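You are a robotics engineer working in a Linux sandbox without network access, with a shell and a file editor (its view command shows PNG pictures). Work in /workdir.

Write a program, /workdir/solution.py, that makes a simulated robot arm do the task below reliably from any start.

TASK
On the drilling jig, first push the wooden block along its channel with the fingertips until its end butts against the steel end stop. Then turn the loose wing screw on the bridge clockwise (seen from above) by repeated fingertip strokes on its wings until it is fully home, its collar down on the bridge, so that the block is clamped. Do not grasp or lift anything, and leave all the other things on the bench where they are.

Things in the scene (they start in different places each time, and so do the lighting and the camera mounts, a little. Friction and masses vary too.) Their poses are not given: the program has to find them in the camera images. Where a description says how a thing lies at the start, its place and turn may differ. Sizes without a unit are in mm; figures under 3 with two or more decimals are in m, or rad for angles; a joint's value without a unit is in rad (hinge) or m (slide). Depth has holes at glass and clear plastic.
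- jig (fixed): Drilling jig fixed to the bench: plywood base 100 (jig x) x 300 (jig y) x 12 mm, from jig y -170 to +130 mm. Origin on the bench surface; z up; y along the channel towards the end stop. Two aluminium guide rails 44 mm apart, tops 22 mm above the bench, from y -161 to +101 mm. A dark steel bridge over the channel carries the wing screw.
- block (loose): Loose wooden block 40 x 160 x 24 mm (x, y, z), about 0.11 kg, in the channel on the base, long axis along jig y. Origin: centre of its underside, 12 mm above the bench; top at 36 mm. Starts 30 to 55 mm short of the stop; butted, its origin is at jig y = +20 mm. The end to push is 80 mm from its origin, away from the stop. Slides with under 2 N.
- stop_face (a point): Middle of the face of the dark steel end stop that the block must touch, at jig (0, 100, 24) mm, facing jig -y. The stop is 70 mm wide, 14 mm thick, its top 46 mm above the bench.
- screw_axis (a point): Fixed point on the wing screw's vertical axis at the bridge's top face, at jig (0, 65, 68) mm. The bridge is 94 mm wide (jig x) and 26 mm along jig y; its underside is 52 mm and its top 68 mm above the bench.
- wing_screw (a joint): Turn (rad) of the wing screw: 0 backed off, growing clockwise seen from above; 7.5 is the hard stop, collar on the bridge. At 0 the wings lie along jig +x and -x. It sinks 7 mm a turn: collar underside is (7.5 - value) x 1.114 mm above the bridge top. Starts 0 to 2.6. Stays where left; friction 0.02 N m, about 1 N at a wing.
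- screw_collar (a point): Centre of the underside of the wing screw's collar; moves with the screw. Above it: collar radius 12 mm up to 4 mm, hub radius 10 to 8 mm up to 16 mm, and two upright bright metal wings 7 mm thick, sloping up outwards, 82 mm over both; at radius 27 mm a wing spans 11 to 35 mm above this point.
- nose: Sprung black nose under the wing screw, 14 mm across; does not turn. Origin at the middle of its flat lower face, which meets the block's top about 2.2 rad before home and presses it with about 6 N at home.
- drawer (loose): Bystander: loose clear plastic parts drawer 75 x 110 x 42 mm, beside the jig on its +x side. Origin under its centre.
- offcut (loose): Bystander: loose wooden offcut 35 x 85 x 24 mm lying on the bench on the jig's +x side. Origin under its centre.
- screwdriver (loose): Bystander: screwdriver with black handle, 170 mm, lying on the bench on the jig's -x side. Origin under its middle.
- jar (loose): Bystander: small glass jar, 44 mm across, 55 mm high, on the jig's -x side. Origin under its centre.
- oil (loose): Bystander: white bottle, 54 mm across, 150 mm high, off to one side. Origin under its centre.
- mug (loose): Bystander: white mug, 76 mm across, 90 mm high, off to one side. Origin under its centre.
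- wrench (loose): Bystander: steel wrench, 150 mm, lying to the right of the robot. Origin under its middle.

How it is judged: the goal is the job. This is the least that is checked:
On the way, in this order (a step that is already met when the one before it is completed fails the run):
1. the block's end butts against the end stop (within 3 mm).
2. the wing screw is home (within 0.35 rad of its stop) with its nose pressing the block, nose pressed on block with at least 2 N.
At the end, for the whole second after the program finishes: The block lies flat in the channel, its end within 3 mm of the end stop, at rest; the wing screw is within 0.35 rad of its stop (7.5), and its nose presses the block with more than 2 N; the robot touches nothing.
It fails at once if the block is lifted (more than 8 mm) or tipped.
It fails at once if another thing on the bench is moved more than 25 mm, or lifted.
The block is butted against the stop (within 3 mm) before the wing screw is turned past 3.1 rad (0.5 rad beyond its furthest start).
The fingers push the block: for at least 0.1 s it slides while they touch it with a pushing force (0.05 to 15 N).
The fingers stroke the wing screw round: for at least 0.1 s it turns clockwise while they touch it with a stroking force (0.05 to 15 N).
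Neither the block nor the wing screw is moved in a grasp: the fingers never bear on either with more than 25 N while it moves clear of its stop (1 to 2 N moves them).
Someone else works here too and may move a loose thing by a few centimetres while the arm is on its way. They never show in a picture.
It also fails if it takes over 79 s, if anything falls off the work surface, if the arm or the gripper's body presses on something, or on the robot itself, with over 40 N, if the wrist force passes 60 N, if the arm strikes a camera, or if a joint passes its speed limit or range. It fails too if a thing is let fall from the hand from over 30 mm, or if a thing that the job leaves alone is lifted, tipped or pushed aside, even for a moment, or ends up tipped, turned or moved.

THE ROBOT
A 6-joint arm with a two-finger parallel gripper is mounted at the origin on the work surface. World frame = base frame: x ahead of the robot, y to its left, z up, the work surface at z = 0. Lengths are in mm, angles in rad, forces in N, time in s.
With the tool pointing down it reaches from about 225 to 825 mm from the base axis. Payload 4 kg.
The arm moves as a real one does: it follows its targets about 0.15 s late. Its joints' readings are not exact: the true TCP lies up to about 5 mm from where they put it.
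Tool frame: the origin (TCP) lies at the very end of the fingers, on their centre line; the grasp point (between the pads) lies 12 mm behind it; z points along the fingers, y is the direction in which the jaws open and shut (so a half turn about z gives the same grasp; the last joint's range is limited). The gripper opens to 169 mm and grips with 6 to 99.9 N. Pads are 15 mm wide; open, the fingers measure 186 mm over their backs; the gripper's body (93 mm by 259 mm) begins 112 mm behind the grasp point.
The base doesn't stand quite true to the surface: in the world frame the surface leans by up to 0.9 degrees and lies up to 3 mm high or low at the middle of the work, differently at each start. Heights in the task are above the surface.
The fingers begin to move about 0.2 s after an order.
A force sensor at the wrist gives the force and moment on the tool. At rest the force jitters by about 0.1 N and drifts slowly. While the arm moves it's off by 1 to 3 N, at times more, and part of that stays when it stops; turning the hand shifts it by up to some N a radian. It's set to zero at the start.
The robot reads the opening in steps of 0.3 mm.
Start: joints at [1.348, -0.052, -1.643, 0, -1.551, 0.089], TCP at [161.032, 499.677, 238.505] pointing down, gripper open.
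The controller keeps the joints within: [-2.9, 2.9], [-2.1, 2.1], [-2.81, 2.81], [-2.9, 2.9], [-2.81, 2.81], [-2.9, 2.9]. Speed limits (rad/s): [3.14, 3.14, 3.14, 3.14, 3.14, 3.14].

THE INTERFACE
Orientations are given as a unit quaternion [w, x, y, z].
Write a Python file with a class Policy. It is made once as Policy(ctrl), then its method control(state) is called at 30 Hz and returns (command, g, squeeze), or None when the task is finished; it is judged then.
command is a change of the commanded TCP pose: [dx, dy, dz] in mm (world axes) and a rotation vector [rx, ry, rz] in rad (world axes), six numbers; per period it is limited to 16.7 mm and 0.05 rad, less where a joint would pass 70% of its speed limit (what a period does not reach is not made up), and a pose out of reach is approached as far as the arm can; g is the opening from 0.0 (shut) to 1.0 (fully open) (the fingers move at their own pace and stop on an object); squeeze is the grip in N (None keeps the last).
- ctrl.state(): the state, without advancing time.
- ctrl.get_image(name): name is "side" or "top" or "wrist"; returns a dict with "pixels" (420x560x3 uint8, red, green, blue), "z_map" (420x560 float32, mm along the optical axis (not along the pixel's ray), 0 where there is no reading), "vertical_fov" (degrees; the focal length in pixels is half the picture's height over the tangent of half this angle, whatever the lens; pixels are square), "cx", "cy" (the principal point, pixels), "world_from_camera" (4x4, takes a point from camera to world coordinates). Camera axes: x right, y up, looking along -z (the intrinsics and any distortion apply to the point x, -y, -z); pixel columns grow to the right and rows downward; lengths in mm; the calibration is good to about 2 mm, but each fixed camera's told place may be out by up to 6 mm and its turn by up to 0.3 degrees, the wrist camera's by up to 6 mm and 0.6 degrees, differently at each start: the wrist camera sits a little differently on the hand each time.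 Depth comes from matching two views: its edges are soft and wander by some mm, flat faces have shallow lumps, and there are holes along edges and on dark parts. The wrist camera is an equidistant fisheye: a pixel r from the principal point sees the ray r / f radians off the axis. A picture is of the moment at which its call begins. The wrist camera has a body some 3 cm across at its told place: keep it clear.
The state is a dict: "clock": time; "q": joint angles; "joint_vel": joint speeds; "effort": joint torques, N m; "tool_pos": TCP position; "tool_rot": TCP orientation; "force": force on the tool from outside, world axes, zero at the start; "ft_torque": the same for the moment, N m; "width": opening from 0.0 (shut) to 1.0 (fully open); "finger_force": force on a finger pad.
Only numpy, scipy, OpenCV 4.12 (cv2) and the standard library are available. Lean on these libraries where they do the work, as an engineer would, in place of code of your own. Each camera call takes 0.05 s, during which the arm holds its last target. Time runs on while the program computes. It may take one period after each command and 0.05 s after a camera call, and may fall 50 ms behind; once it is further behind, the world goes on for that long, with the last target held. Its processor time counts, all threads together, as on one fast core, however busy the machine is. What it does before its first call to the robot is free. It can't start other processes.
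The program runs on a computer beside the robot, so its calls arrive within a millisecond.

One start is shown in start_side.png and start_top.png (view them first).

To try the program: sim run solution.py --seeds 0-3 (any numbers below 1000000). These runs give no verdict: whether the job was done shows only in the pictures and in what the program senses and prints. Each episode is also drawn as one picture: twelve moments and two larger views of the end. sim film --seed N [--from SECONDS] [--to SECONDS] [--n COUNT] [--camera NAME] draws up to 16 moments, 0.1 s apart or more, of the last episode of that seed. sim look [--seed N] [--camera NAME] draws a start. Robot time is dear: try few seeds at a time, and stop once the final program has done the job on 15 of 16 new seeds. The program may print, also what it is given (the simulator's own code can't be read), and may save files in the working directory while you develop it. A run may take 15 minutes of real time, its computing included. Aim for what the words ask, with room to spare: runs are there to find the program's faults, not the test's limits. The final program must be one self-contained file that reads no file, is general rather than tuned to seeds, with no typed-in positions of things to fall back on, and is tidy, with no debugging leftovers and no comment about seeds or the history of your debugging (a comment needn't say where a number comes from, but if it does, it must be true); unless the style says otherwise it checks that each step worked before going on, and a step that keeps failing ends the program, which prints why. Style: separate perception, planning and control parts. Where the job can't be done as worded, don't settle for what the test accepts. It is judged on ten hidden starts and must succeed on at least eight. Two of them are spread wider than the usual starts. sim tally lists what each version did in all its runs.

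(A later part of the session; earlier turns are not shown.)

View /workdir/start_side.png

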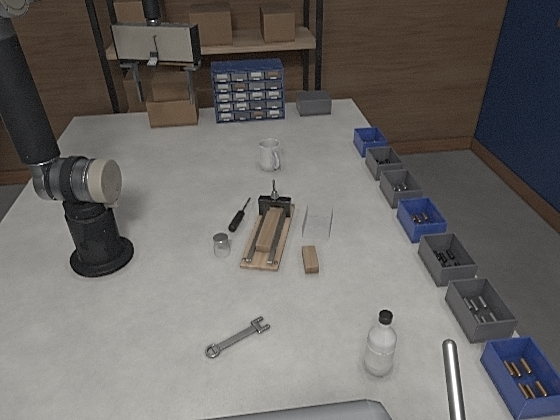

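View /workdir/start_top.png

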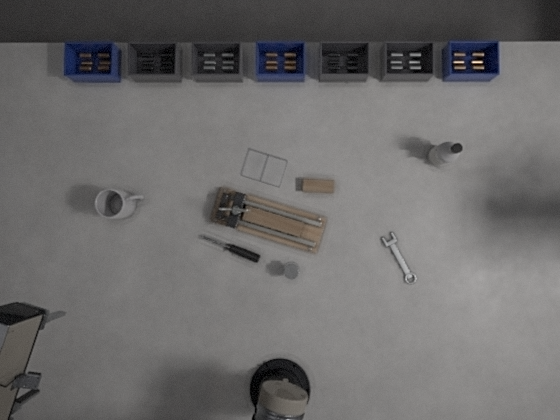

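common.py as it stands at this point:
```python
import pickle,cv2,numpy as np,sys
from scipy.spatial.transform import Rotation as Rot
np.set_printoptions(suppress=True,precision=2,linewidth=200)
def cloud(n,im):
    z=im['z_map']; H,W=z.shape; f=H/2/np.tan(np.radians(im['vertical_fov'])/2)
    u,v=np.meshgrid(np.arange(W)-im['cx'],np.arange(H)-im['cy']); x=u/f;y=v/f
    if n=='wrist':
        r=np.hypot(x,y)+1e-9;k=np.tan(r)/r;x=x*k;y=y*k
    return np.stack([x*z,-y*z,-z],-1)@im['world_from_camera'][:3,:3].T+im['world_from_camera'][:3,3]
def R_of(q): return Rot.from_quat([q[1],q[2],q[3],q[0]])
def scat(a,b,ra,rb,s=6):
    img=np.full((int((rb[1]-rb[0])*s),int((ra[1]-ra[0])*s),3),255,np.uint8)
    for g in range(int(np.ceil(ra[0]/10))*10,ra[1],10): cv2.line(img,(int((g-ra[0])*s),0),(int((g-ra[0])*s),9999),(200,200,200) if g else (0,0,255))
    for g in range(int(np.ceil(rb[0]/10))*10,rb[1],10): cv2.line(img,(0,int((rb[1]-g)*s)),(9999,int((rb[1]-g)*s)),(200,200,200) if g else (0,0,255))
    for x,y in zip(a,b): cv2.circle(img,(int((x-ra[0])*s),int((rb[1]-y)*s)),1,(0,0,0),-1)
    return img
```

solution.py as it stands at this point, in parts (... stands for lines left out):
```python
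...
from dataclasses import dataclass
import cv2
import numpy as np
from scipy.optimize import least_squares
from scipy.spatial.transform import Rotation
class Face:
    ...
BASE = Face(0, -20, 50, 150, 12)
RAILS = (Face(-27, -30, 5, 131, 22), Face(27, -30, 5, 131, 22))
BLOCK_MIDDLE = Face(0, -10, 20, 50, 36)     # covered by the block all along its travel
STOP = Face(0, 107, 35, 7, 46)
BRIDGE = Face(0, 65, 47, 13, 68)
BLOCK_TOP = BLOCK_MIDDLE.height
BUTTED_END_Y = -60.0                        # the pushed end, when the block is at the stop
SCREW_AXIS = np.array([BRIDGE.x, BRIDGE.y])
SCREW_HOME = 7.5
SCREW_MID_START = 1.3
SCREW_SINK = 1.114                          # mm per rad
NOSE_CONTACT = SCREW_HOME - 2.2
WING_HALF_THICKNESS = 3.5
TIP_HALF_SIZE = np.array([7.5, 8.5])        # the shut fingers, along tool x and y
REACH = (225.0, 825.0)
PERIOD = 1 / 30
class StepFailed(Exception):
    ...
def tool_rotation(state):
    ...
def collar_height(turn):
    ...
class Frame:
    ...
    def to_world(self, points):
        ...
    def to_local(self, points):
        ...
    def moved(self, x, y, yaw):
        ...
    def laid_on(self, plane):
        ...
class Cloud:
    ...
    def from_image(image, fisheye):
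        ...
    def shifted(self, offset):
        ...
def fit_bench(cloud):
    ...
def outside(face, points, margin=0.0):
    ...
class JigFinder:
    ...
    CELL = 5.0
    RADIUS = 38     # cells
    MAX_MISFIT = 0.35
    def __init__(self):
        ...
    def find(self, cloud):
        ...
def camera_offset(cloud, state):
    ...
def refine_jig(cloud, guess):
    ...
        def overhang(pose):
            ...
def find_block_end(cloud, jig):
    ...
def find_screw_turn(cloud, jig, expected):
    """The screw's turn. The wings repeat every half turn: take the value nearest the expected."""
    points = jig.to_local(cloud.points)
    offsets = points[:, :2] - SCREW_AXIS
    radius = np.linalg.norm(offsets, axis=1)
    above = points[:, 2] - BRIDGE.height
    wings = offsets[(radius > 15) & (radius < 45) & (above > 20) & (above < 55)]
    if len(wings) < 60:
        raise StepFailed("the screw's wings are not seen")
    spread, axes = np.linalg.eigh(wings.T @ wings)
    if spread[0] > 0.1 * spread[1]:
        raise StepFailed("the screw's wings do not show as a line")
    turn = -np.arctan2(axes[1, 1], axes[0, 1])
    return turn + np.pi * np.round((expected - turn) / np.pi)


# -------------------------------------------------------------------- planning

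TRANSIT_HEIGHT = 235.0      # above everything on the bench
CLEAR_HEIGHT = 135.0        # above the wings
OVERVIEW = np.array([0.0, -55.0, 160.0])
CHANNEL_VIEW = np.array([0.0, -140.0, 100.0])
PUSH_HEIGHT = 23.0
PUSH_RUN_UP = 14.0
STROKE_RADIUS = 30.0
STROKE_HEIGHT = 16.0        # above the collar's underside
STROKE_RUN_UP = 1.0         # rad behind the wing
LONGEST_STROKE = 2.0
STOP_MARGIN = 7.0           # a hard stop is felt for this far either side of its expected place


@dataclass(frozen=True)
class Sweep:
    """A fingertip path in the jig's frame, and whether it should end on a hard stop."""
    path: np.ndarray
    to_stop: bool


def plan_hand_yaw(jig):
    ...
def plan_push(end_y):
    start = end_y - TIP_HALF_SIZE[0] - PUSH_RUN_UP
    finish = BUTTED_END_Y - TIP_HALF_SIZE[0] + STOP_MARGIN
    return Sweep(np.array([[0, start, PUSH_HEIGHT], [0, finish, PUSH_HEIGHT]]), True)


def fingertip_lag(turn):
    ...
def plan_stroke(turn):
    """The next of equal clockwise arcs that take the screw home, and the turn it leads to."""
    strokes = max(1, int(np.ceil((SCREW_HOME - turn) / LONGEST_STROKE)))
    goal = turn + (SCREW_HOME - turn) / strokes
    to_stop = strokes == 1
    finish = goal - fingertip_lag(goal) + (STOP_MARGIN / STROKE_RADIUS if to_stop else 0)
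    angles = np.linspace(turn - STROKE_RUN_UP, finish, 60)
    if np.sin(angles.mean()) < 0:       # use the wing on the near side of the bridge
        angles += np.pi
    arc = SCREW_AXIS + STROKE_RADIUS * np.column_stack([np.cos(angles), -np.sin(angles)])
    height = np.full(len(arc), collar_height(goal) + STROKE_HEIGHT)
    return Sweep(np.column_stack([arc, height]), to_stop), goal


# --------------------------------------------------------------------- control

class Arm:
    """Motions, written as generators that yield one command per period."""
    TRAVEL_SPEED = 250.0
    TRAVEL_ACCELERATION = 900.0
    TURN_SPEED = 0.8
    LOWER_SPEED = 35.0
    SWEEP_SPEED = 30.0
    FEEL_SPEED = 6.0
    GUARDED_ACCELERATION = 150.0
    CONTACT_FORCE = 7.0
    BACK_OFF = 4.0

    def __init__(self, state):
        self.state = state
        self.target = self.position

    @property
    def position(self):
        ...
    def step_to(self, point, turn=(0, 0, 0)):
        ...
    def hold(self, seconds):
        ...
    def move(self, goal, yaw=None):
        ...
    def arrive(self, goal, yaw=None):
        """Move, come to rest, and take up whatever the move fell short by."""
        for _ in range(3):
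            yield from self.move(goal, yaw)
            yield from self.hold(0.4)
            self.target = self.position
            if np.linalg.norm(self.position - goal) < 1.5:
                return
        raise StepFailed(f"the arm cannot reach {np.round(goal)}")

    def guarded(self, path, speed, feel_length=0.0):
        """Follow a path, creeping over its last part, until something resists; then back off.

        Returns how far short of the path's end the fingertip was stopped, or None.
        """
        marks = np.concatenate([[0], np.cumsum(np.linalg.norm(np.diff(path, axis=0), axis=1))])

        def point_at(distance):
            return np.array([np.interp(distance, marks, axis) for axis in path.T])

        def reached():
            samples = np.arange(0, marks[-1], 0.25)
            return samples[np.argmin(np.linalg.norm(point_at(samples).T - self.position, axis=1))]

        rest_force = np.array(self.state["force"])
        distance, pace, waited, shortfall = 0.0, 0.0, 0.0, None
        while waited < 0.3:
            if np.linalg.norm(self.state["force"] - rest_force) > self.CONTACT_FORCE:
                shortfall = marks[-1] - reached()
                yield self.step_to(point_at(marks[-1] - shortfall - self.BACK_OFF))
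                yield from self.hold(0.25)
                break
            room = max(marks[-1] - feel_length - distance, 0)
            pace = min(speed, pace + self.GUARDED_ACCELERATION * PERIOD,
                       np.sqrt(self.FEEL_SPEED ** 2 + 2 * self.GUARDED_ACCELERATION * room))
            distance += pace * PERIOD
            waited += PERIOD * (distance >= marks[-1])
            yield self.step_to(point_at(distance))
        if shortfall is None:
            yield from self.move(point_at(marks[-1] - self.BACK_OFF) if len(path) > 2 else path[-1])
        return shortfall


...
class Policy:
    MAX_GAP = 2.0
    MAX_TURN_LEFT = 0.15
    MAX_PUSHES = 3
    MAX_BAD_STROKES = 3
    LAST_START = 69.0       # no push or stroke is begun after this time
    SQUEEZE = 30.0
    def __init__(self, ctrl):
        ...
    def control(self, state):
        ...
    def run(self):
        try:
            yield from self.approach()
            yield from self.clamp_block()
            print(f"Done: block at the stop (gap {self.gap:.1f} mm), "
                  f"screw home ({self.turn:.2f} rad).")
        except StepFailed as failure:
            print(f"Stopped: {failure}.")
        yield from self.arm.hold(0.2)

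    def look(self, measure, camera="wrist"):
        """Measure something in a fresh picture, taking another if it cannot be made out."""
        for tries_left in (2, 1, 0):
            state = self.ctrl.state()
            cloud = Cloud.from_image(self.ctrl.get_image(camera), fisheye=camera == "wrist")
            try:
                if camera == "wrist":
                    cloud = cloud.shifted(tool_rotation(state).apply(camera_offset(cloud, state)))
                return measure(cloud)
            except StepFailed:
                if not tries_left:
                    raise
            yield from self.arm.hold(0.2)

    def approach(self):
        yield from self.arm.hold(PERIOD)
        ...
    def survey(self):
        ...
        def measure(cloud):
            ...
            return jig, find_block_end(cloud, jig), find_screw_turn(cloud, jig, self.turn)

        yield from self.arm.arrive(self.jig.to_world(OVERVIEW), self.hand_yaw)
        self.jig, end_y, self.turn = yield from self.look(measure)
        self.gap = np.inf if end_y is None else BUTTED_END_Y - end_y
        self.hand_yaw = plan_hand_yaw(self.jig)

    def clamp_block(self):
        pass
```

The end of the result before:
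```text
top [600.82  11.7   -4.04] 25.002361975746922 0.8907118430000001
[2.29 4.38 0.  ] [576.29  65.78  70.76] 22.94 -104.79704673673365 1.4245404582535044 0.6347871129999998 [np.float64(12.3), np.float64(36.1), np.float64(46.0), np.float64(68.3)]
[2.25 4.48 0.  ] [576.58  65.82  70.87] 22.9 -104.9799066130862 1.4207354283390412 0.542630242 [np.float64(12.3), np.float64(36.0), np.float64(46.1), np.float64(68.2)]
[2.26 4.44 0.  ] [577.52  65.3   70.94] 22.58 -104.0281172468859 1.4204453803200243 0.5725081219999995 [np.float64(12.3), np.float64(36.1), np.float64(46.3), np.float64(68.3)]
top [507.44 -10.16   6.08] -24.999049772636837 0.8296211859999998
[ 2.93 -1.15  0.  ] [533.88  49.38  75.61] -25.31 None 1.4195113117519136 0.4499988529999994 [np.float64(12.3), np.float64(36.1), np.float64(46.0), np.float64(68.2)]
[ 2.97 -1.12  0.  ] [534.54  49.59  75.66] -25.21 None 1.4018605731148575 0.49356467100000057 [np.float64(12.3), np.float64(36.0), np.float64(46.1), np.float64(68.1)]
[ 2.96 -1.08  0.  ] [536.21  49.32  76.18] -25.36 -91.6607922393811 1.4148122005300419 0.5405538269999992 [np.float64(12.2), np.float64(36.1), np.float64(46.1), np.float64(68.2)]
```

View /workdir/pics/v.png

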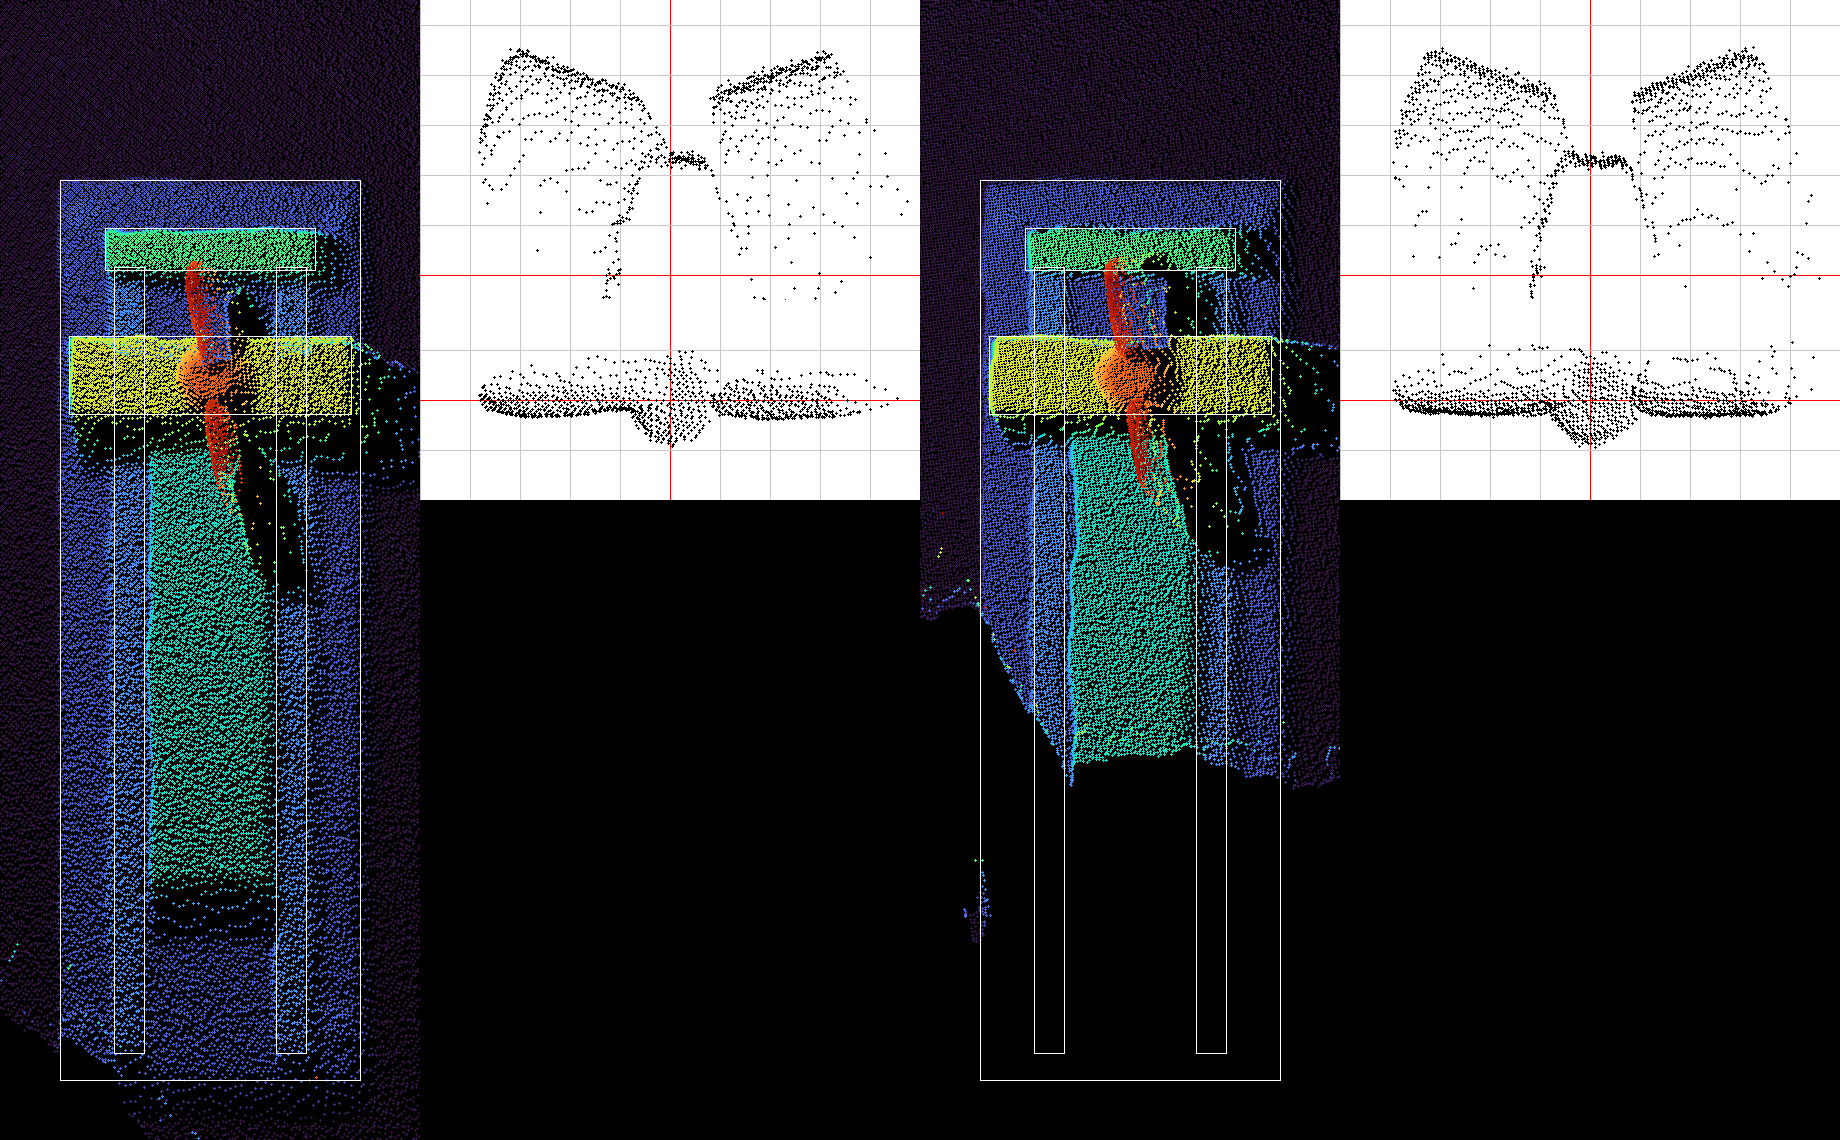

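```bash
cd /workdir; python3 - <<'E'
s=open('solution.py').read()
s=s[:s.index("    def clamp_block(self):")]+'''    def clamp_block(self):
        """Look, then push or stroke, until block and screw are both felt and seen to be home."""
        pushes = bad_strokes = 0
        block_felt = screw_felt = False
        yield from self.survey()
        while True:
            block_home = block_felt and abs(self.gap) < self.MAX_GAP
            if block_home and screw_felt and abs(SCREW_HOME - self.turn) < self.MAX_TURN_LEFT:
                return
            if self.arm.state["clock"] > self.LAST_START:
                raise StepFailed("time has run out")
            if block_home:
                if bad_strokes == self.MAX_BAD_STROKES:
                    raise StepFailed(f"the screw does not follow the strokes ({self.turn:.2f} rad)")
                sweep, goal = plan_stroke(self.turn)
                screw_felt = yield from self.sweep(sweep)
                yield from self.survey()
                bad_strokes += abs(self.turn - goal) > 0.4 or screw_felt != sweep.to_stop
            else:
                if pushes == self.MAX_PUSHES:
                    raise StepFailed(f"the block does not butt against the stop ({self.gap:.1f} mm)")
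                if self.turn > NOSE_CONTACT:
                    raise StepFailed("the block has left the stop with the nose already on it")
                block_felt = yield from self.push_block()
                yield from self.survey()
                pushes += 1

    def push_block(self):
        yield from self.arm.arrive(self.jig.to_world(CHANNEL_VIEW))
        end_y = yield from self.look(lambda cloud: find_block_end(cloud, self.jig))
        if end_y is None:
            raise StepFailed("the block's end is not in view")
        return (yield from self.sweep(plan_push(end_y)))

    def sweep(self, sweep):
        """Lower the fingertip, run it along a path and raise it. Returns whether it met a stop."""
        arm, path = self.arm, self.jig.to_world(sweep.path)
        entry = self.jig.to_world([*sweep.path[0, :2], sweep.clear_height])
        yield from arm.arrive(entry)
        stopped = False
        blocked = yield from arm.guarded(np.array([entry, path[0]]), arm.LOWER_SPEED)
        if blocked is None:
            feel_length = 2 * STOP_MARGIN if sweep.to_stop else 0.0
            shortfall = yield from arm.guarded(path, arm.SWEEP_SPEED, feel_length, release=True)
            stopped = shortfall is not None and shortfall < feel_length
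        x, y, _ = self.jig.to_local(arm.target)
        yield from arm.move(self.jig.to_world([x, y, sweep.clear_height]))
        return stopped
'''
s=s.replace('''    path: np.ndarray
    to_stop: bool
''','''    path: np.ndarray
    to_stop: bool
    clear_height: float     # at this height the fingertip can come and go freely
''')
s=s.replace("[0, finish, PUSH_HEIGHT]]), True)","[0, finish, PUSH_HEIGHT]]),\n                 True, ABOVE_BLOCK)")
s=s.replace("height]), to_stop), goal","height]), to_stop, ABOVE_WINGS), goal")
s=s.replace("CLEAR_HEIGHT = 135.0        # above the wings","ABOVE_WINGS = 130.0\nABOVE_BLOCK = 50.0")
s=s.replace("[0.0, -140.0, 100.0]","[0.0, -150.0, 100.0]")
s=s.replace("speed, feel_length=0.0):","speed, feel_length=0.0, release=False):")
s=s.replace('''        if shortfall is None:
            yield from self.move(point_at(marks[-1] - self.BACK_OFF) if len(path) > 2 else path[-1])
''','''        if shortfall is None and release:
            yield from self.move(point_at(marks[-1] - self.BACK_OFF))
            yield from self.hold(0.15)
''')
s=s.replace('''                screw_felt = yield from self.sweep(sweep)
''','''                screw_felt = yield from self.sweep(sweep)
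                self.turn = (self.turn + goal) / 2
''')
open('solution.py','w').write(s)
E
cat > devtail.py <<'E'

import pickle, os
_P=Policy
class Policy(_P):
    def __init__(s,ctrl):
        s.rec=[]; s.imgs=[]; s.tag=''
        gi=ctrl.get_image; outer=s
        class C:
            def state(_): return ctrl.state()
            def get_image(_,n):
                st=ctrl.state(); im=gi(n); outer.imgs.append((n,st,im)); return im
        super().__init__(C())
        g=s.arm.guarded
        def guarded(path,*a,**k):
            i=len(s.rec); r=yield from g(path,*a,**k)
            F=np.array([x[0]['force'] for x in s.rec[i-1:]]); f=np.linalg.norm(F-F[0],axis=1)
            if r is not None or len(a)>1: print(f"   t={s.arm.state['clock']:.1f} guarded short={r} Fmed={np.median(f):.1f} Fmax={f.max():.1f}")
            return r
        s.arm.guarded=guarded
    def survey(s):
        yield from super().survey()
        n,st,im=s.imgs[-1]
        print(f"t={s.arm.state['clock']:.1f} gap={s.gap:.1f} turn={s.turn:.3f} axis={s.jig.to_world([0,65,68]).round(1)} yaw={s.hand_yaw:.3f}")
    def control(s,st):
        r=super().control(st); s.rec.append((st,s.arm.target.copy()))
        if r is None:
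            key='%.0f_%.0f'%tuple(s.jig.origin[:2]) if s.jig else 'none'
            n,st,im=s.imgs[-1]
            print('saved',key,'camoff',camera_offset(Cloud.from_image(im,True),st).round(1) if n=='wrist' else '')
            pickle.dump((s.rec,s.imgs,(s.jig.origin,s.jig.axes) if s.jig else None),open(f'data/r_{key}.pkl','wb'))
        return r
E
cat solution.py devtail.py > dev.py; sim run dev.py --seeds 0-1
```

```text
seed 0: ran (45.77 s, 0.33 s of it while the program computed)
  peaks (forces smoothed over 0.04 s; joint_speed as a share of its limit): {'wrist_N': 8.1, 'joint_speed': 0.31}
  printed:
    t=4.7 gap=inf turn=1.412 axis=[535.2  49.   76.2] yaw=1.129
       t=11.9 guarded short=6.738430469543523 Fmed=1.0 Fmax=9.4
    t=13.5 gap=0.8 turn=1.416 axis=[535.2  48.9  76.2] yaw=1.131
       t=19.2 guarded short=None Fmed=0.9 Fmax=2.9
    t=20.9 gap=0.1 turn=2.960 axis=[535.6  48.6  76.2] yaw=1.128
       t=26.4 guarded short=None Fmed=0.8 Fmax=2.0
    t=28.2 gap=0.2 turn=4.475 axis=[535.4  48.7  76.2] yaw=1.128
       t=34.0 guarded short=None Fmed=0.9 Fmax=2.1
    t=35.6 gap=-0.1 turn=6.009 axis=[535.3  48.6  76.2] yaw=1.126
       t=42.4 guarded short=6.3378734796933 Fmed=1.3 Fmax=7.7
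    t=44.2 gap=0.7 turn=7.497 axis=[535.3  49.   76.2] yaw=1.130
    Done: block at the stop (gap 0.7 mm), screw home (7.50 rad).
    saved 507_-9 camoff [ 3.  -1.2  0. ]
seed 1: ran (9.73 s, 0.15 s of it while the program computed)
  peaks (forces smoothed over 0.04 s; joint_speed as a share of its limit): {'wrist_N': 2.52, 'joint_speed': 0.4}
  printed:
    t=4.9 gap=inf turn=1.437 axis=[577.9  66.1  71.3] yaw=1.969
    Stopped: the arm cannot reach [ 652. -109.   53.].
    saved 602_6 camoff [2.2 4.6 0. ]
seed 0 drawn, picture: /workdir/pics/film_4_0.png
seed 1 drawn, picture: /workdir/pics/film_4_1.png
2 run
```

View /workdir/pics/film_4_0.png

```bash
cd /workdir; cat > tr.py <<'E'
from common import *
rec,imgs,j=pickle.load(open(sys.argv[1],'rb')); a,b,k=float(sys.argv[2]),float(sys.argv[3]),int(sys.argv[4])
for st,t in rec[::k]:
    if a<=st['clock']<=b: print('%.2f'%st['clock'],(st['tool_pos']-j[0])@j[1],(t-st['tool_pos'])@j[1],st['force']@j[1],'%.1f'%st['finger_force'])
E
python3 tr.py data/r_602_6.pkl 5 10 3; echo; python3 tr.py data/r_507_-9.pkl 10.9 12.1 1;echo;  python3 tr.py data/r_507_-9.pkl 41.4 42.6 1
```

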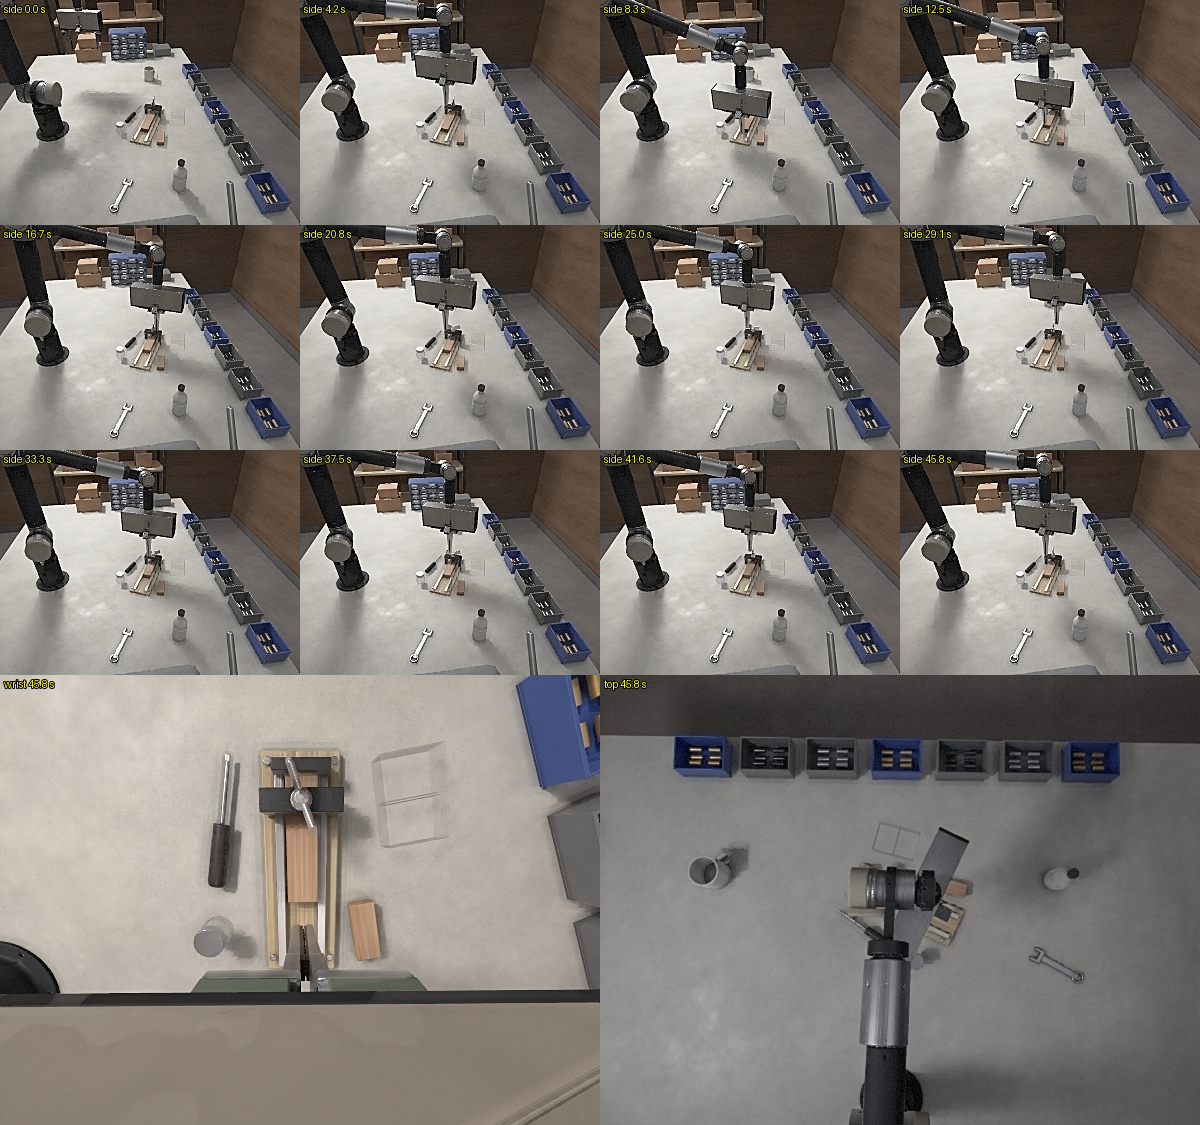

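```text
5.05 [  1.32 -52.12 151.57] [-0.09 -3.71 -2.26] [0.31 0.41 0.36] 0.0
5.15 [  1.77 -52.36 151.53] [ -0.68 -14.08  -7.78] [0.3  0.38 1.56] 0.0
5.25 [  1.44 -56.88 147.97] [ -0.56 -25.44 -12.54] [ 0.23  2.02 -1.2 ] 0.0
5.35 [  1.2  -69.08 141.69] [ -0.56 -31.97 -16.07] [-0.42  0.05  0.57] 0.0
5.45 [  1.06 -85.89 133.35] [ -0.66 -33.89 -17.53] [ 1.12  0.63 -0.35] 0.0
5.55 [   0.68 -104.61  123.81] [ -0.49 -31.05 -16.3 ] [ 1.61 -0.46  0.83] 0.0
5.65 [  -0.14 -123.11  114.56] [  0.19 -23.16 -12.61] [ 1.93  0.18 -1.7 ] 0.0
5.75 [  -0.45 -139.1   107.13] [  0.45 -10.9   -7.13] [ 1.55  1.28 -1.07] 0.0
5.85 [  -0.72 -147.15  102.64] [ 0.72 -2.85 -2.64] [ 0.34 -0.39 -0.75] 0.0
5.95 [  -0.55 -149.9   101.11] [ 0.55 -0.1  -1.11] [ 0.08  0.73 -0.55] 0.0
6.05 [  -0.15 -150.39  100.93] [ 0.15  0.39 -0.93] [0.58 0.7  0.16] 0.0
6.15 [  -0.09 -150.42  100.94] [ 0.09  0.42 -0.94] [0.47 0.8  0.03] 0.0
6.30 [  -0.75 -149.87  100.83] [ 0.58  1.36 -3.71] [ 0.45  0.66 -0.33] 0.0
6.40 [   0.5  -150.28  100.63] [ -0.63   6.82 -13.81] [0.45 0.63 2.19] 0.0
6.50 [   2.14 -148.43   94.58] [ -2.22  11.69 -21.46] [ 0.59 -0.89  0.75] 0.0
6.60 [   1.23 -142.43   82.89] [ -1.26  12.07 -22.77] [ 0.51  0.4  -0.48] 0.0
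6.70 [   0.21 -135.21   69.83] [ -0.22   8.97 -18.11] [-1.91 -1.09  0.38] 0.0
6.80 [  -0.21 -128.73   59.05] [ 0.21  3.33 -9.05] [ 0.1   1.44 -2.53] 0.0
6.90 [   0.97 -124.26   53.06] [-0.97 -1.14 -3.06] [ 1.17  1.75 -1.22] 0.0
7.00 [   0.97 -123.89   51.01] [-0.97 -1.51 -1.01] [ 0.78  0.42 -0.05] 0.0
7.10 [   0.99 -124.02   50.42] [-0.99 -1.38 -0.42] [0.6  0.17 0.01] 0.0
7.20 [   0.97 -124.07   50.14] [-0.24 -0.33 -0.03] [0.35 0.17 0.02] 0.0
7.30 [   0.88 -124.09   49.89] [-0.88 -1.31  0.11] [ 0.44  0.23 -0.2 ] 0.0
7.40 [   0.2  -124.97   49.67] [-0.2  -0.43  0.33] [ 0.47 -0.06  0.13] 0.0
7.50 [  -0.52 -125.97   49.53] [0.52 0.57 0.47] [0.34 0.54 0.53] 0.0
7.60 [  -1.17 -126.94   49.46] [1.17 1.54 0.54] [ 0.62  0.6  -0.03] 0.0
7.70 [  -1.56 -127.55   49.46] [0.23 0.32 0.08] [0.83 0.37 0.05] 0.0
7.80 [  -1.42 -127.34   49.46] [1.42 1.94 0.54] [0.56 0.38 0.61] 0.0
7.90 [  -0.92 -126.57   49.48] [0.92 1.18 0.52] [0.59 0.35 0.2 ] 0.0
8.00 [  -0.09 -125.27   49.48] [ 0.09 -0.13  0.52] [0.67 0.45 0.55] 0.0
8.10 [   0.55 -124.25   49.49] [-0.55 -1.15  0.51] [0.36 0.48 0.43] 0.0
8.20 [   1.02 -123.51   49.49] [-1.02 -1.89  0.51] [ 1.04  0.75 -0.12] 0.0
8.30 [   1.3  -123.06   49.5 ] [-0.17 -0.27 -0.  ] [0.42 0.58 0.41] 0.0
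8.40 [   1.3  -123.06   49.5 ] [-0.17 -0.27 -0.  ] [0.74 0.19 0.26] 0.0

10.90 [ -0.35 -68.77  22.84] [0.14 1.75 0.17] [ 0.12 -0.29  0.08] 0.2
10.93 [ -0.35 -68.56  22.83] [0.14 1.75 0.17] [ 0.17 -0.61 -0.39] 0.2
10.97 [ -0.35 -68.36  22.84] [0.14 1.75 0.17] [-0.13 -0.24 -0.22] 0.2
11.00 [ -0.35 -68.16  22.84] [0.14 1.75 0.17] [ 0.23 -0.24 -0.61] 0.2
11.03 [ -0.35 -67.97  22.84] [0.14 1.75 0.17] [ 0.1  -0.62 -0.18] 0.2
11.07 [ -0.35 -67.77  22.84] [0.14 1.75 0.17] [ 0.06 -0.23 -0.47] 0.2
11.10 [ -0.35 -67.56  22.84] [0.14 1.75 0.17] [ 0.15 -0.9  -0.4 ] 0.2
11.13 [ -0.35 -67.38  22.84] [0.14 1.77 0.17] [ 0.17 -0.97 -0.55] 0.6
11.17 [ -0.35 -67.39  22.82] [0.14 1.98 0.19] [-1.44 -1.05  0.24] 0.5
11.20 [ -0.21 -67.44  22.83] [0.   2.23 0.17] [-0.25 -0.22 -0.46] 0.0
11.23 [ -0.14 -67.41  22.87] [-0.07  2.39  0.14] [-0.11 -0.15 -0.46] 0.2
11.27 [ -0.13 -67.39  22.84] [-0.08  2.58  0.16] [-0.71 -1.01  0.15] 0.5
11.30 [ -0.06 -67.41  22.84] [-0.15  2.8   0.16] [-0.59 -0.92  0.12] 0.2
11.33 [ -0.   -67.41  22.85] [-0.21  3.    0.16] [-0.6  -1.58 -0.21] 0.2
11.37 [ -0.03 -67.33  22.84] [-0.18  3.12  0.16] [-0.96 -4.03  0.83] 1.8
11.40 [ -0.01 -67.33  22.84] [-0.19  3.32  0.17] [-1.43 -4.28  1.57] 2.0
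11.43 [  0.03 -67.34  22.84] [-0.24  3.52  0.17] [-1.51 -3.98  1.15] 2.0
11.47 [  0.12 -67.35  22.85] [-0.32  3.74  0.15] [-1.47 -4.27  0.57] 2.0
11.50 [  0.2  -67.37  22.86] [-0.41  3.96  0.14] [-1.41 -4.14  0.15] 2.0
11.53 [  0.29 -67.38  22.87] [-0.5   4.17  0.13] [-1.26 -4.36  0.66] 2.0
11.57 [  0.39 -67.4   22.89] [-0.6   4.39  0.12] [-1.18 -3.98  0.13] 2.0
11.60 [  0.46 -67.39  22.89] [-0.67  4.57  0.11] [-0.6  -5.46  0.09] 2.9
11.63 [  0.43 -67.33  22.88] [-0.65 -4.01  0.12] [-1.   -8.46  1.81] 4.1
11.67 [  0.42 -67.31  22.88] [-0.63 -4.03  0.13] [-0.76 -9.04  1.87] 4.5
11.70 [  0.46 -67.4   22.87] [-0.68 -3.94  0.13] [-2.01 -4.69  1.52] 2.4
11.73 [  0.45 -67.41  22.86] [-0.66 -3.93  0.15] [ 0.45 -3.45  1.12] 1.7
11.77 [  0.26 -67.36  22.86] [-0.47 -3.98  0.14] [-0.74 -4.34 -0.39] 1.9
11.80 [  0.31 -67.41  22.95] [-0.52 -3.93  0.06] [ 0.5  -1.   -1.31] 0.5
11.83 [  0.53 -67.53  23.19] [-0.74 -3.81 -0.18] [-0.2  -0.08 -0.31] 0.0
11.87 [  0.84 -67.79  23.39] [-1.06 -3.55 -0.38] [-0.36 -0.54  0.01] 0.0
11.90 [  1.12 -68.06  23.45] [-1.33 -3.28 -0.45] [ 0.64 -0.01 -0.24] 0.0
11.93 [  1.3  -68.29  23.43] [-1.51 -3.05  0.04] [ 0.87  0.12 -0.07] 0.0
11.97 [  1.37 -68.5   23.35] [-1.58 -2.84  1.46] [ 0.27  0.24 -0.43] 0.0
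12.00 [  1.32 -68.69  23.3 ] [-1.53 -2.65  3.66] [ 0.43  0.02 -0.54] 0.0
12.03 [  1.2  -68.85  23.36] [-1.41 -2.49  6.39] [ 0.29 -0.33 -1.03] 0.0
12.07 [  1.05 -68.97  23.73] [-1.27 -2.36  9.28] [ 0.66  0.01 -0.72] 0.0
12.10 [  0.69 -69.13  24.34] [-0.91 -2.2  12.16] [ 0.88  0.25 -0.79] 0.0

41.42 [-23.6   82.8   83.99] [ 0.54  0.91 -0.02] [-0.32 -0.93 -0.37] 0.5
41.45 [-23.47  82.96  84.  ] [ 0.54  0.91 -0.02] [-0.13 -1.07 -0.19] 0.5
41.48 [-23.35  83.12  83.99] [ 0.55  0.9  -0.02] [-0.64 -0.29 -0.39] 0.5
41.52 [-23.23  83.28  83.99] [ 0.56  0.9  -0.02] [-0.75 -0.81 -0.36] 0.5
41.55 [-23.1   83.44  83.99] [ 0.56  0.89 -0.02] [-0.91 -0.89 -0.09] 0.5
41.58 [-22.97  83.59  83.99] [ 0.57  0.88 -0.02] [-0.43 -0.88 -0.18] 0.5
41.62 [-22.85  83.75  83.99] [ 0.57  0.88 -0.02] [-0.64 -0.92 -0.39] 0.5
41.65 [-22.72  83.91  83.99] [ 0.57  0.87 -0.02] [-0.87 -1.09 -0.47] 0.5
41.68 [-22.59  84.06  83.99] [ 0.58  0.87 -0.01] [-1.1  -0.92 -0.31] 0.5
41.72 [-22.46  84.21  83.99] [ 0.58  0.86 -0.01] [-0.62 -0.65 -0.43] 0.5
41.75 [-22.32  84.36  83.99] [ 0.59  0.85 -0.02] [-0.9  -0.54 -0.23] 0.5
41.78 [-22.19  84.52  83.99] [ 0.59  0.84 -0.01] [-0.91 -0.87 -0.12] 0.5
41.82 [-22.06  84.66  83.98] [ 0.6   0.85 -0.01] [-0.92 -1.34 -0.32] 0.5
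41.85 [-21.97  84.74  83.96] [0.64 0.91 0.02] [-1.93 -2.16  0.03] 1.0
41.88 [-21.89  84.8   83.9 ] [0.71 0.99 0.07] [-2.46 -2.66  1.  ] 1.4
41.92 [-21.8   84.86  83.87] [0.76 1.07 0.1 ] [-2.67 -3.62  1.69] 2.0
41.95 [-21.74  84.91  83.86] [0.84 1.17 0.12] [-3.34 -4.12  2.22] 2.4
41.98 [-21.72  84.93  83.85] [0.96 1.28 0.12] [-3.62 -4.25  2.45] 2.6
42.02 [-21.7   84.95  83.84] [1.09 1.4  0.13] [-3.9  -4.33  2.38] 2.8
42.05 [-21.68  84.97  83.84] [1.21 1.52 0.13] [-4.26 -4.7   2.84] 3.0
42.08 [-21.66  84.99  83.83] [-2.63 -2.87  0.14] [-4.39 -5.08  3.14] 3.2
42.12 [-21.63  85.01  83.83] [-2.65 -2.89  0.15] [-4.53 -5.06  3.52] 3.4
42.15 [-21.64  85.01  83.88] [-2.64 -2.89  0.1 ] [-4.08 -4.7   2.33] 3.2
42.18 [-21.76  84.91  84.06] [-2.52 -2.79 -0.09] [-2.19 -3.98 -0.6 ] 2.0
42.22 [-22.01  84.8   84.19] [-2.27 -2.69 -0.21] [-1.24 -1.08 -1.08] 0.8
42.25 [-22.08  84.86  84.35] [-2.21 -2.74 -0.37] [-0.22 -0.69 -0.88] 0.6
42.28 [-22.19  84.86  84.47] [-2.1  -2.74 -0.5 ] [-0.14 -0.52 -0.59] 0.2
42.32 [-22.33  84.88  84.59] [-1.96 -2.76 -0.61] [ 0.34 -0.47 -0.3 ] 0.0
42.35 [-22.56  84.92  84.66] [-1.73 -2.8  -0.68] [ 0.41 -0.32 -0.2 ] 0.0
42.38 [-22.89  84.97  84.66] [-1.39 -2.85 -0.24] [-0.15 -0.31 -0.17] 0.0
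42.42 [-23.32  85.04  84.59] [-0.97 -2.92  1.13] [-0.09 -0.32 -0.41] 0.0
42.45 [-23.74  85.19  84.53] [-0.54 -3.07  3.32] [ 0.05 -0.48 -0.47] 0.0
42.48 [-24.04  85.36  84.59] [-0.24 -3.24  6.12] [-0.65  1.08 -0.69] 0.0
42.52 [-23.89  85.13  84.93] [-0.39 -3.01  9.26] [ 0.13 -0.11  0.09] 0.0
42.55 [-23.76  84.98  85.44] [-0.53 -2.86 12.73] [-0.15 -0.23  0.03] 0.0
42.58 [-23.85  84.69  86.16] [-0.43 -2.57 16.32] [ 1.01  0.52 -0.81] 0.0
```

```bash
cd /workdir; python3 - <<'E'
s=open('solution.py').read()
def rep(a,b):
    global s
    assert s.count(a)==1,a
    s=s.replace(a,b)
rep('''        """Move, come to rest, and take up whatever the move fell short by."""
''','''        """Move and come to rest. Half of what is left over goes to correct the tracked target."""
''')
rep('''            self.target = self.position
            if np.linalg.norm(self.position - goal) < 1.5:
''','''            error = self.position - goal
            self.target = goal + error / 2
            if np.linalg.norm(error) < self.ARRIVAL_TOLERANCE:
''')
rep("        for _ in range(3):\n            yield from self.move","        for _ in range(5):\n            yield from self.move")
rep("    BACK_OFF = 4.0\n","    BACK_OFF = 5.0\n    ARRIVAL_TOLERANCE = 3.0\n")
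rep("LOWER_SPEED = 35.0","LOWER_SPEED = 30.0")
rep("yield from self.hold(0.25)","yield from self.hold(0.3)")
rep("STOP_MARGIN = 7.0           # a hard stop is felt for this far either side of its expected place",
    "FEEL_BEFORE = 7.0           # a hard stop is felt for from this far before its expected place\nFEEL_BEYOND = 12.0          # to this far beyond it")
rep("TIP_HALF_SIZE[0] + STOP_MARGIN","TIP_HALF_SIZE[0] + FEEL_BEYOND")
rep("(STOP_MARGIN / STROKE","(FEEL_BEYOND / STROKE")
rep("2 * STOP_MARGIN if","FEEL_BEFORE + FEEL_BEYOND if")
rep("[0.0, -150.0, 100.0]","[0.0, -150.0, 75.0]")
rep('''        yield from self.arm.hold(0.2)

    def survey''','''        yield from self.arm.hold(0.2)
        if self.arm.state["width"] > 0.02:
            raise StepFailed("the fingers do not shut")

    def survey''')
open('solution.py','w').write(s)
E
cat solution.py devtail.py > dev.py; sim run dev.py --seeds 1-4
```

```text
seed 1: ran (47.48 s, 0.47 s of it while the program computed)
  peaks (forces smoothed over 0.04 s; joint_speed as a share of its limit): {'wrist_N': 7.36, 'joint_speed': 0.4}
  printed:
    t=5.0 gap=inf turn=1.431 axis=[577.8  65.7  71.3] yaw=1.970
       t=12.6 guarded short=12.115280016341345 Fmed=0.9 Fmax=8.0
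    t=14.2 gap=-0.8 turn=1.434 axis=[577.7  65.8  71.3] yaw=1.969
       t=20.1 guarded short=None Fmed=1.2 Fmax=3.8
    t=21.8 gap=0.0 turn=2.959 axis=[577.7  65.6  71.3] yaw=1.969
       t=27.6 guarded short=None Fmed=1.2 Fmax=2.9
    t=29.4 gap=-0.6 turn=4.474 axis=[577.8  65.9  71.3] yaw=1.970
       t=35.3 guarded short=None Fmed=1.0 Fmax=2.7
    t=37.0 gap=0.1 turn=5.986 axis=[577.8  65.7  71.3] yaw=1.967
       t=44.1 guarded short=12.281079128295502 Fmed=1.4 Fmax=7.3
    t=45.9 gap=-0.7 turn=7.494 axis=[577.8  65.7  71.3] yaw=1.969
    Done: block at the stop (gap -0.7 mm), screw home (7.49 rad).
    saved 602_6 camoff [2.3 4.6 0. ]
seed 2: ran (46.99 s, 0.56 s of it while the program computed)
  peaks (forces smoothed over 0.04 s; joint_speed as a share of its limit): {'wrist_N': 8.35, 'joint_speed': 0.29}
  printed:
    t=4.7 gap=inf turn=0.716 axis=[573.5 111.2  72.2] yaw=1.187
       t=12.2 guarded short=12.231646367200916 Fmed=1.0 Fmax=9.6
    t=13.8 gap=-0.3 turn=0.717 axis=[573.7 111.1  72.2] yaw=1.188
       t=19.7 guarded short=None Fmed=1.0 Fmax=2.2
    t=21.4 gap=0.3 turn=2.372 axis=[573.5 110.9  72.2] yaw=1.190
       t=27.3 guarded short=None Fmed=1.3 Fmax=2.2
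    t=29.0 gap=0.7 turn=4.149 axis=[573.6 111.1  72.2] yaw=1.188
       t=35.2 guarded short=None Fmed=0.8 Fmax=2.4
    t=36.8 gap=-0.1 turn=5.795 axis=[573.7 110.9  72.2] yaw=1.188
       t=43.6 guarded short=14.508917558856709 Fmed=1.6 Fmax=7.6
    t=45.4 gap=-0.2 turn=7.506 axis=[573.8 111.   72.2] yaw=1.188
    Done: block at the stop (gap -0.2 mm), screw home (7.51 rad).
    saved 550_51 camoff [ 3.8 -0.6  0. ]
seed 3: ran (40.14 s, 0.16 s of it while the program computed)
  peaks (forces smoothed over 0.04 s; joint_speed as a share of its limit): {'wrist_N': 7.83, 'joint_speed': 0.36}
  printed:
    t=4.7 gap=inf turn=1.911 axis=[539.5  69.9  72.6] yaw=1.638
       t=12.2 guarded short=11.779337029251252 Fmed=0.6 Fmax=8.3
    t=13.8 gap=-0.7 turn=1.909 axis=[539.6  70.   72.6] yaw=1.637
       t=19.9 guarded short=None Fmed=1.4 Fmax=2.8
    t=21.6 gap=0.0 turn=3.767 axis=[539.3  70.   72.6] yaw=1.639
       t=27.9 guarded short=None Fmed=1.1 Fmax=2.1
    t=29.5 gap=-0.7 turn=5.596 axis=[539.4  70.   72.6] yaw=1.635
       t=36.8 guarded short=12.449134161302268 Fmed=1.1 Fmax=7.2
    t=38.6 gap=-0.2 turn=7.498 axis=[539.5  69.9  72.6] yaw=1.637
    Done: block at the stop (gap -0.2 mm), screw home (7.50 rad).
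    saved 545_5 camoff [-0.5  0.2  0. ]
seed 4: ran (39.77 s, 0.42 s of it while the program computed)
  peaks (forces smoothed over 0.04 s; joint_speed as a share of its limit): {'wrist_N': 7.29, 'joint_speed': 0.31}
  printed:
    t=4.6 gap=inf turn=2.265 axis=[567.   -7.6  69.5] yaw=1.189
       t=12.2 guarded short=11.54796867567751 Fmed=1.0 Fmax=8.2
    t=13.8 gap=0.2 turn=2.258 axis=[566.9  -7.5  69.5] yaw=1.190
       t=19.7 guarded short=None Fmed=1.1 Fmax=2.1
    t=21.5 gap=-0.7 turn=3.985 axis=[567.1  -7.6  69.5] yaw=1.188
       t=27.6 guarded short=None Fmed=1.1 Fmax=3.6
    t=29.3 gap=1.1 turn=5.734 axis=[566.9  -7.6  69.5] yaw=1.188
       t=36.4 guarded short=11.82845461145888 Fmed=1.3 Fmax=7.4
    t=38.2 gap=-0.1 turn=7.494 axis=[567.   -7.6  69.5] yaw=1.188
    Done: block at the stop (gap -0.1 mm), screw home (7.49 rad).
    saved 542_-68 camoff [-1.5  0.3  0. ]
seed 1 drawn, picture: /workdir/pics/film_8_1.png
seed 2 drawn, picture: /workdir/pics/film_8_2.png
seed 3 drawn, picture: /workdir/pics/film_8_3.png
seed 4 drawn, picture: /workdir/pics/film_8_4.png
4 run
```

```bash
cd /workdir; cat > marg.py <<'E'
from common import *
import solution as S, glob
F=S.JigFinder()
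ls=S.least_squares; last={}
def spy(*a,**k):
    r=ls(*a,**k); last['f']=np.mean(r.fun>5); return r
S.least_squares=spy
for f in (sys.argv[1:] or sorted(glob.glob('data/r_*.pkl'))):
    rec,imgs,j=pickle.load(open(f,'rb')); J=S.Frame(*j)
    c=S.Cloud.from_image(imgs[0][2],False); F.MAX_MISFIT=0
    try: F.find(c)
    except S.StepFailed as e: mis=str(e)[-5:-1]
    F.MAX_MISFIT=1; j0=F.find(c); P=j0.to_local(c.points)
    tall=P[(P[:,2]>125)&(P[:,2]<170)&(np.hypot(*c.points[:,:2].T)>250)]
    clr=S.outside(S.Face(0,-105,130,47+40,0),tall).min()
    Q=P[(abs(P[:,0])<12)&(abs(P[:,2]-36)<7)&(P[:,1]>-170)&(P[:,1]<0)]; topend=Q[:,1].min()+(J.to_local(j0.origin)[1])
    out=[];fr=[];offs=[];steps=[];hub=[]
    for n,st,im in imgs[1:]:
        c=S.Cloud.from_image(im,True); o=S.camera_offset(c,st); offs.append(o)
        T=S.Frame(st['tool_pos'],S.tool_rotation(st).as_matrix()).to_local(c.points)+o
        steps.append(np.median(T[(abs(T[:,1])<2)&(abs(T[:,0])<5)&(abs(T[:,2]+70)<12),2]))
        c=c.shifted(S.tool_rotation(st).apply(o))
        if J.to_local(st['tool_pos'])[2]<120: out.append(S.find_block_end(c,J)); continue
        k=S.refine_jig(c,J); fr.append(last['f']); W=k.to_local(c.points)
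        hub.append(np.median(W[np.hypot(W[:,0],W[:,1]-65)<4,2])-68)
    print(f,'mis',mis,'coarse',J.to_local(j0.origin)[:2].round(0),'clr %.0f'%clr,'end top %.0f'%topend,np.round(out,1),'bad %.3f'%max(fr),'offsd',np.std(offs,0)[:2],'step %.1f'%np.mean(steps),'hub',np.round(hub,1))
E
python3 marg.py; python3 tr.py data/r_550_51.pkl 42.3 43.5 2
```

```bash
cd /workdir; sim film --seed 2 --from 38 --to 45 --n 12 --camera wrist
```

```text
data/r_507_-9.pkl mis 0.19 coarse [ 1. -1.] clr 170 end top -93 [-91.6] bad 0.000 offsd [0.06 0.11] step -71.9 hub [22.9 23.  21.1 19.2 17.8 16.2]
data/r_542_-68.pkl mis 0.21 coarse [-3. -1.] clr 106 end top -104 [-105.4] bad 0.000 offsd [0.08 0.1 ] step -65.7 hub [21.9 22.  20.1 18.  16.1]
data/r_545_5.pkl mis 0.21 coarse [-4.  0.] clr 388 end top -109 [-103.2] bad 0.000 offsd [0.07 0.08] step -72.7 hub [22.5 22.1 20.3 18.3 16.2]
data/r_550_51.pkl mis 0.23 coarse [-2. -1.] clr 259 end top -96 [-96.2] bad 0.000 offsd [0.06 0.1 ] step -69.2 hub [23.7 23.5 21.4 19.7 17.7 15.9]
data/r_602_6.pkl mis 0.21 coarse [-0.  4.] clr 218 end top -96 [-103.9] bad 0.000 offsd [0.03 0.08] step -70.9 hub [22.8 23.  21.1 19.6 18.  16.1]
42.31 [-26.45  78.99  83.87] [0.7  1.33 0.13] [-0.51 -1.41  0.62] 0.5
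42.38 [-26.13  79.51  83.87] [0.6  1.15 0.12] [-0.1  -1.62  0.16] 0.5
42.44 [-25.86  79.94  83.88] [0.54 1.06 0.11] [-0.4  -1.47  0.11] 0.5
42.51 [-25.6   80.33  83.9 ] [0.49 1.   0.1 ] [-0.21 -1.42  0.25] 0.5
42.58 [-25.39  80.66  83.91] [0.5  1.01 0.08] [-0.22 -1.21  0.26] 0.5
42.64 [-25.22  80.95  83.93] [0.57 1.04 0.07] [-0.17 -1.8   0.23] 0.5
42.71 [-25.02  81.27  83.94] [0.6  1.05 0.06] [-0.53 -1.82  0.23] 0.5
42.77 [-24.81  81.59  83.94] [0.62 1.06 0.05] [-0.88 -1.53 -0.07] 0.5
42.84 [-24.59  81.91  83.95] [0.64 1.06 0.05] [-0.63 -1.44  0.29] 0.5
42.91 [-24.37  82.23  83.95] [0.66 1.05 0.05] [-0.57 -1.5   0.4 ] 0.5
42.98 [-24.19  82.49  83.95] [0.73 1.11 0.05] [-0.72 -2.04  0.24] 0.7
43.04 [-24.15  82.57  83.91] [0.94 1.34 0.08] [-1.58 -2.93  0.97] 1.0
43.11 [-24.09  82.64  83.89] [1.14 1.58 0.11] [-2.44 -3.68  1.3 ] 1.5
43.17 [-24.02  82.71  83.86] [1.33 1.81 0.13] [-2.56 -4.59  2.06] 2.0
43.24 [-23.96  82.78  83.84] [1.53 2.05 0.15] [-3.49 -5.38  2.5 ] 2.5
43.31 [-23.92  82.81  83.83] [-2.75 -4.15  0.17] [-3.6  -5.84  3.07] 2.9
43.38 [-24.22  82.59  84.07] [-2.45 -3.92 -0.07] [-1.11 -2.32 -0.71] 0.8
43.44 [-24.56  82.52  84.39] [-2.11 -3.86 -0.4 ] [ 0.02  0.66 -0.2 ] 0.0
```

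```text
picture: /workdir/pics/part_0_2.png
```

View /workdir/pics/part_0_2.png

```bash
cd /workdir; cat > mis.py <<'E'
from common import *
import solution as S, glob
F=S.JigFinder()
mm=cv2.minMaxLoc
for f in sorted(glob.glob('data/r_*.pkl')):
    rec,imgs,j=pickle.load(open(f,'rb')); J=S.Frame(*j)
    c=S.Cloud.from_image(imgs[0][2],False); F.MAX_MISFIT=9
    v=[]
    def spy(c):
        r=mm(c); v.append(r[0]); return r
    cv2.minMaxLoc=spy
    F.find(c); e=np.array([np.sum(t[1]**2) for t in F.templates]); m=np.array(v)/e; i=m.argmin(); far=abs((np.arange(72)-i+36)%72-36)>5
    v.clear(); P=J.to_local(c.points); p=c.points.copy(); k=S.outside(S.BASE,P,15)==0; P[k,2]=0
    F.find(S.Cloud(J.to_world(P),c.smooth,c.eye))
    print(f,m.min().round(2),m[far].min().round(2),(np.array(v)/e).min().round(2))
E
python3 mis.py
```

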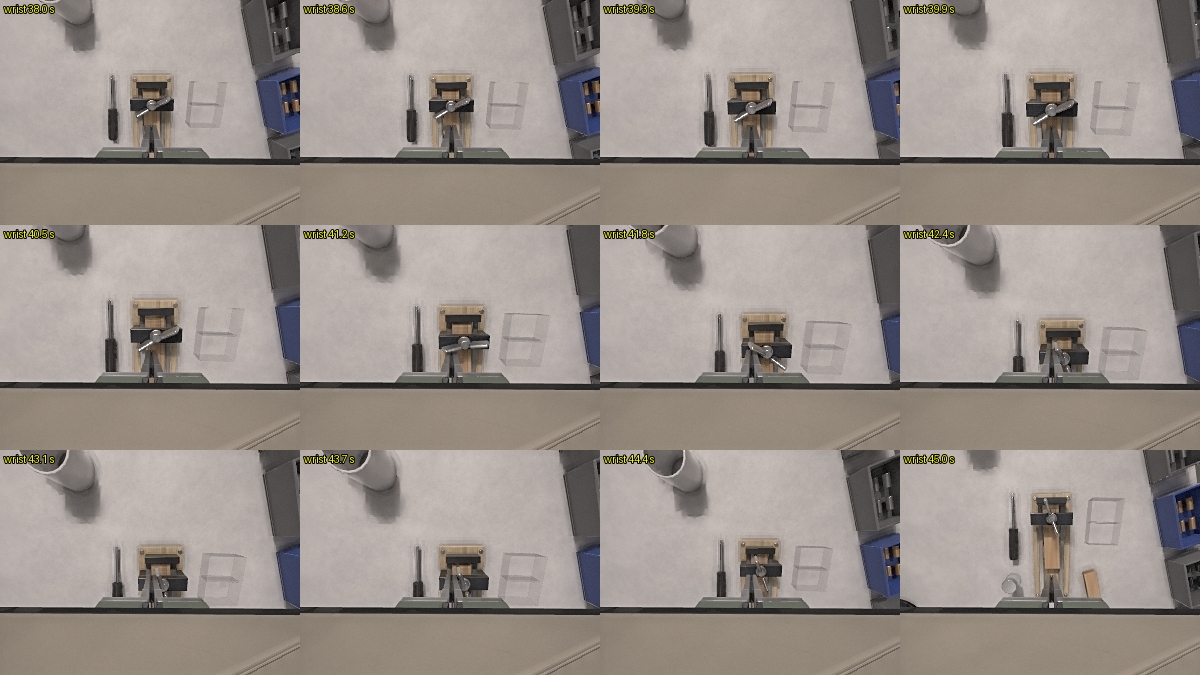

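```text
data/r_507_-9.pkl 0.19 0.36 0.59
data/r_542_-68.pkl 0.21 0.37 0.53
data/r_545_5.pkl 0.21 0.41 0.55
data/r_550_51.pkl 0.23 0.38 0.6
data/r_602_6.pkl 0.21 0.42 0.54
```

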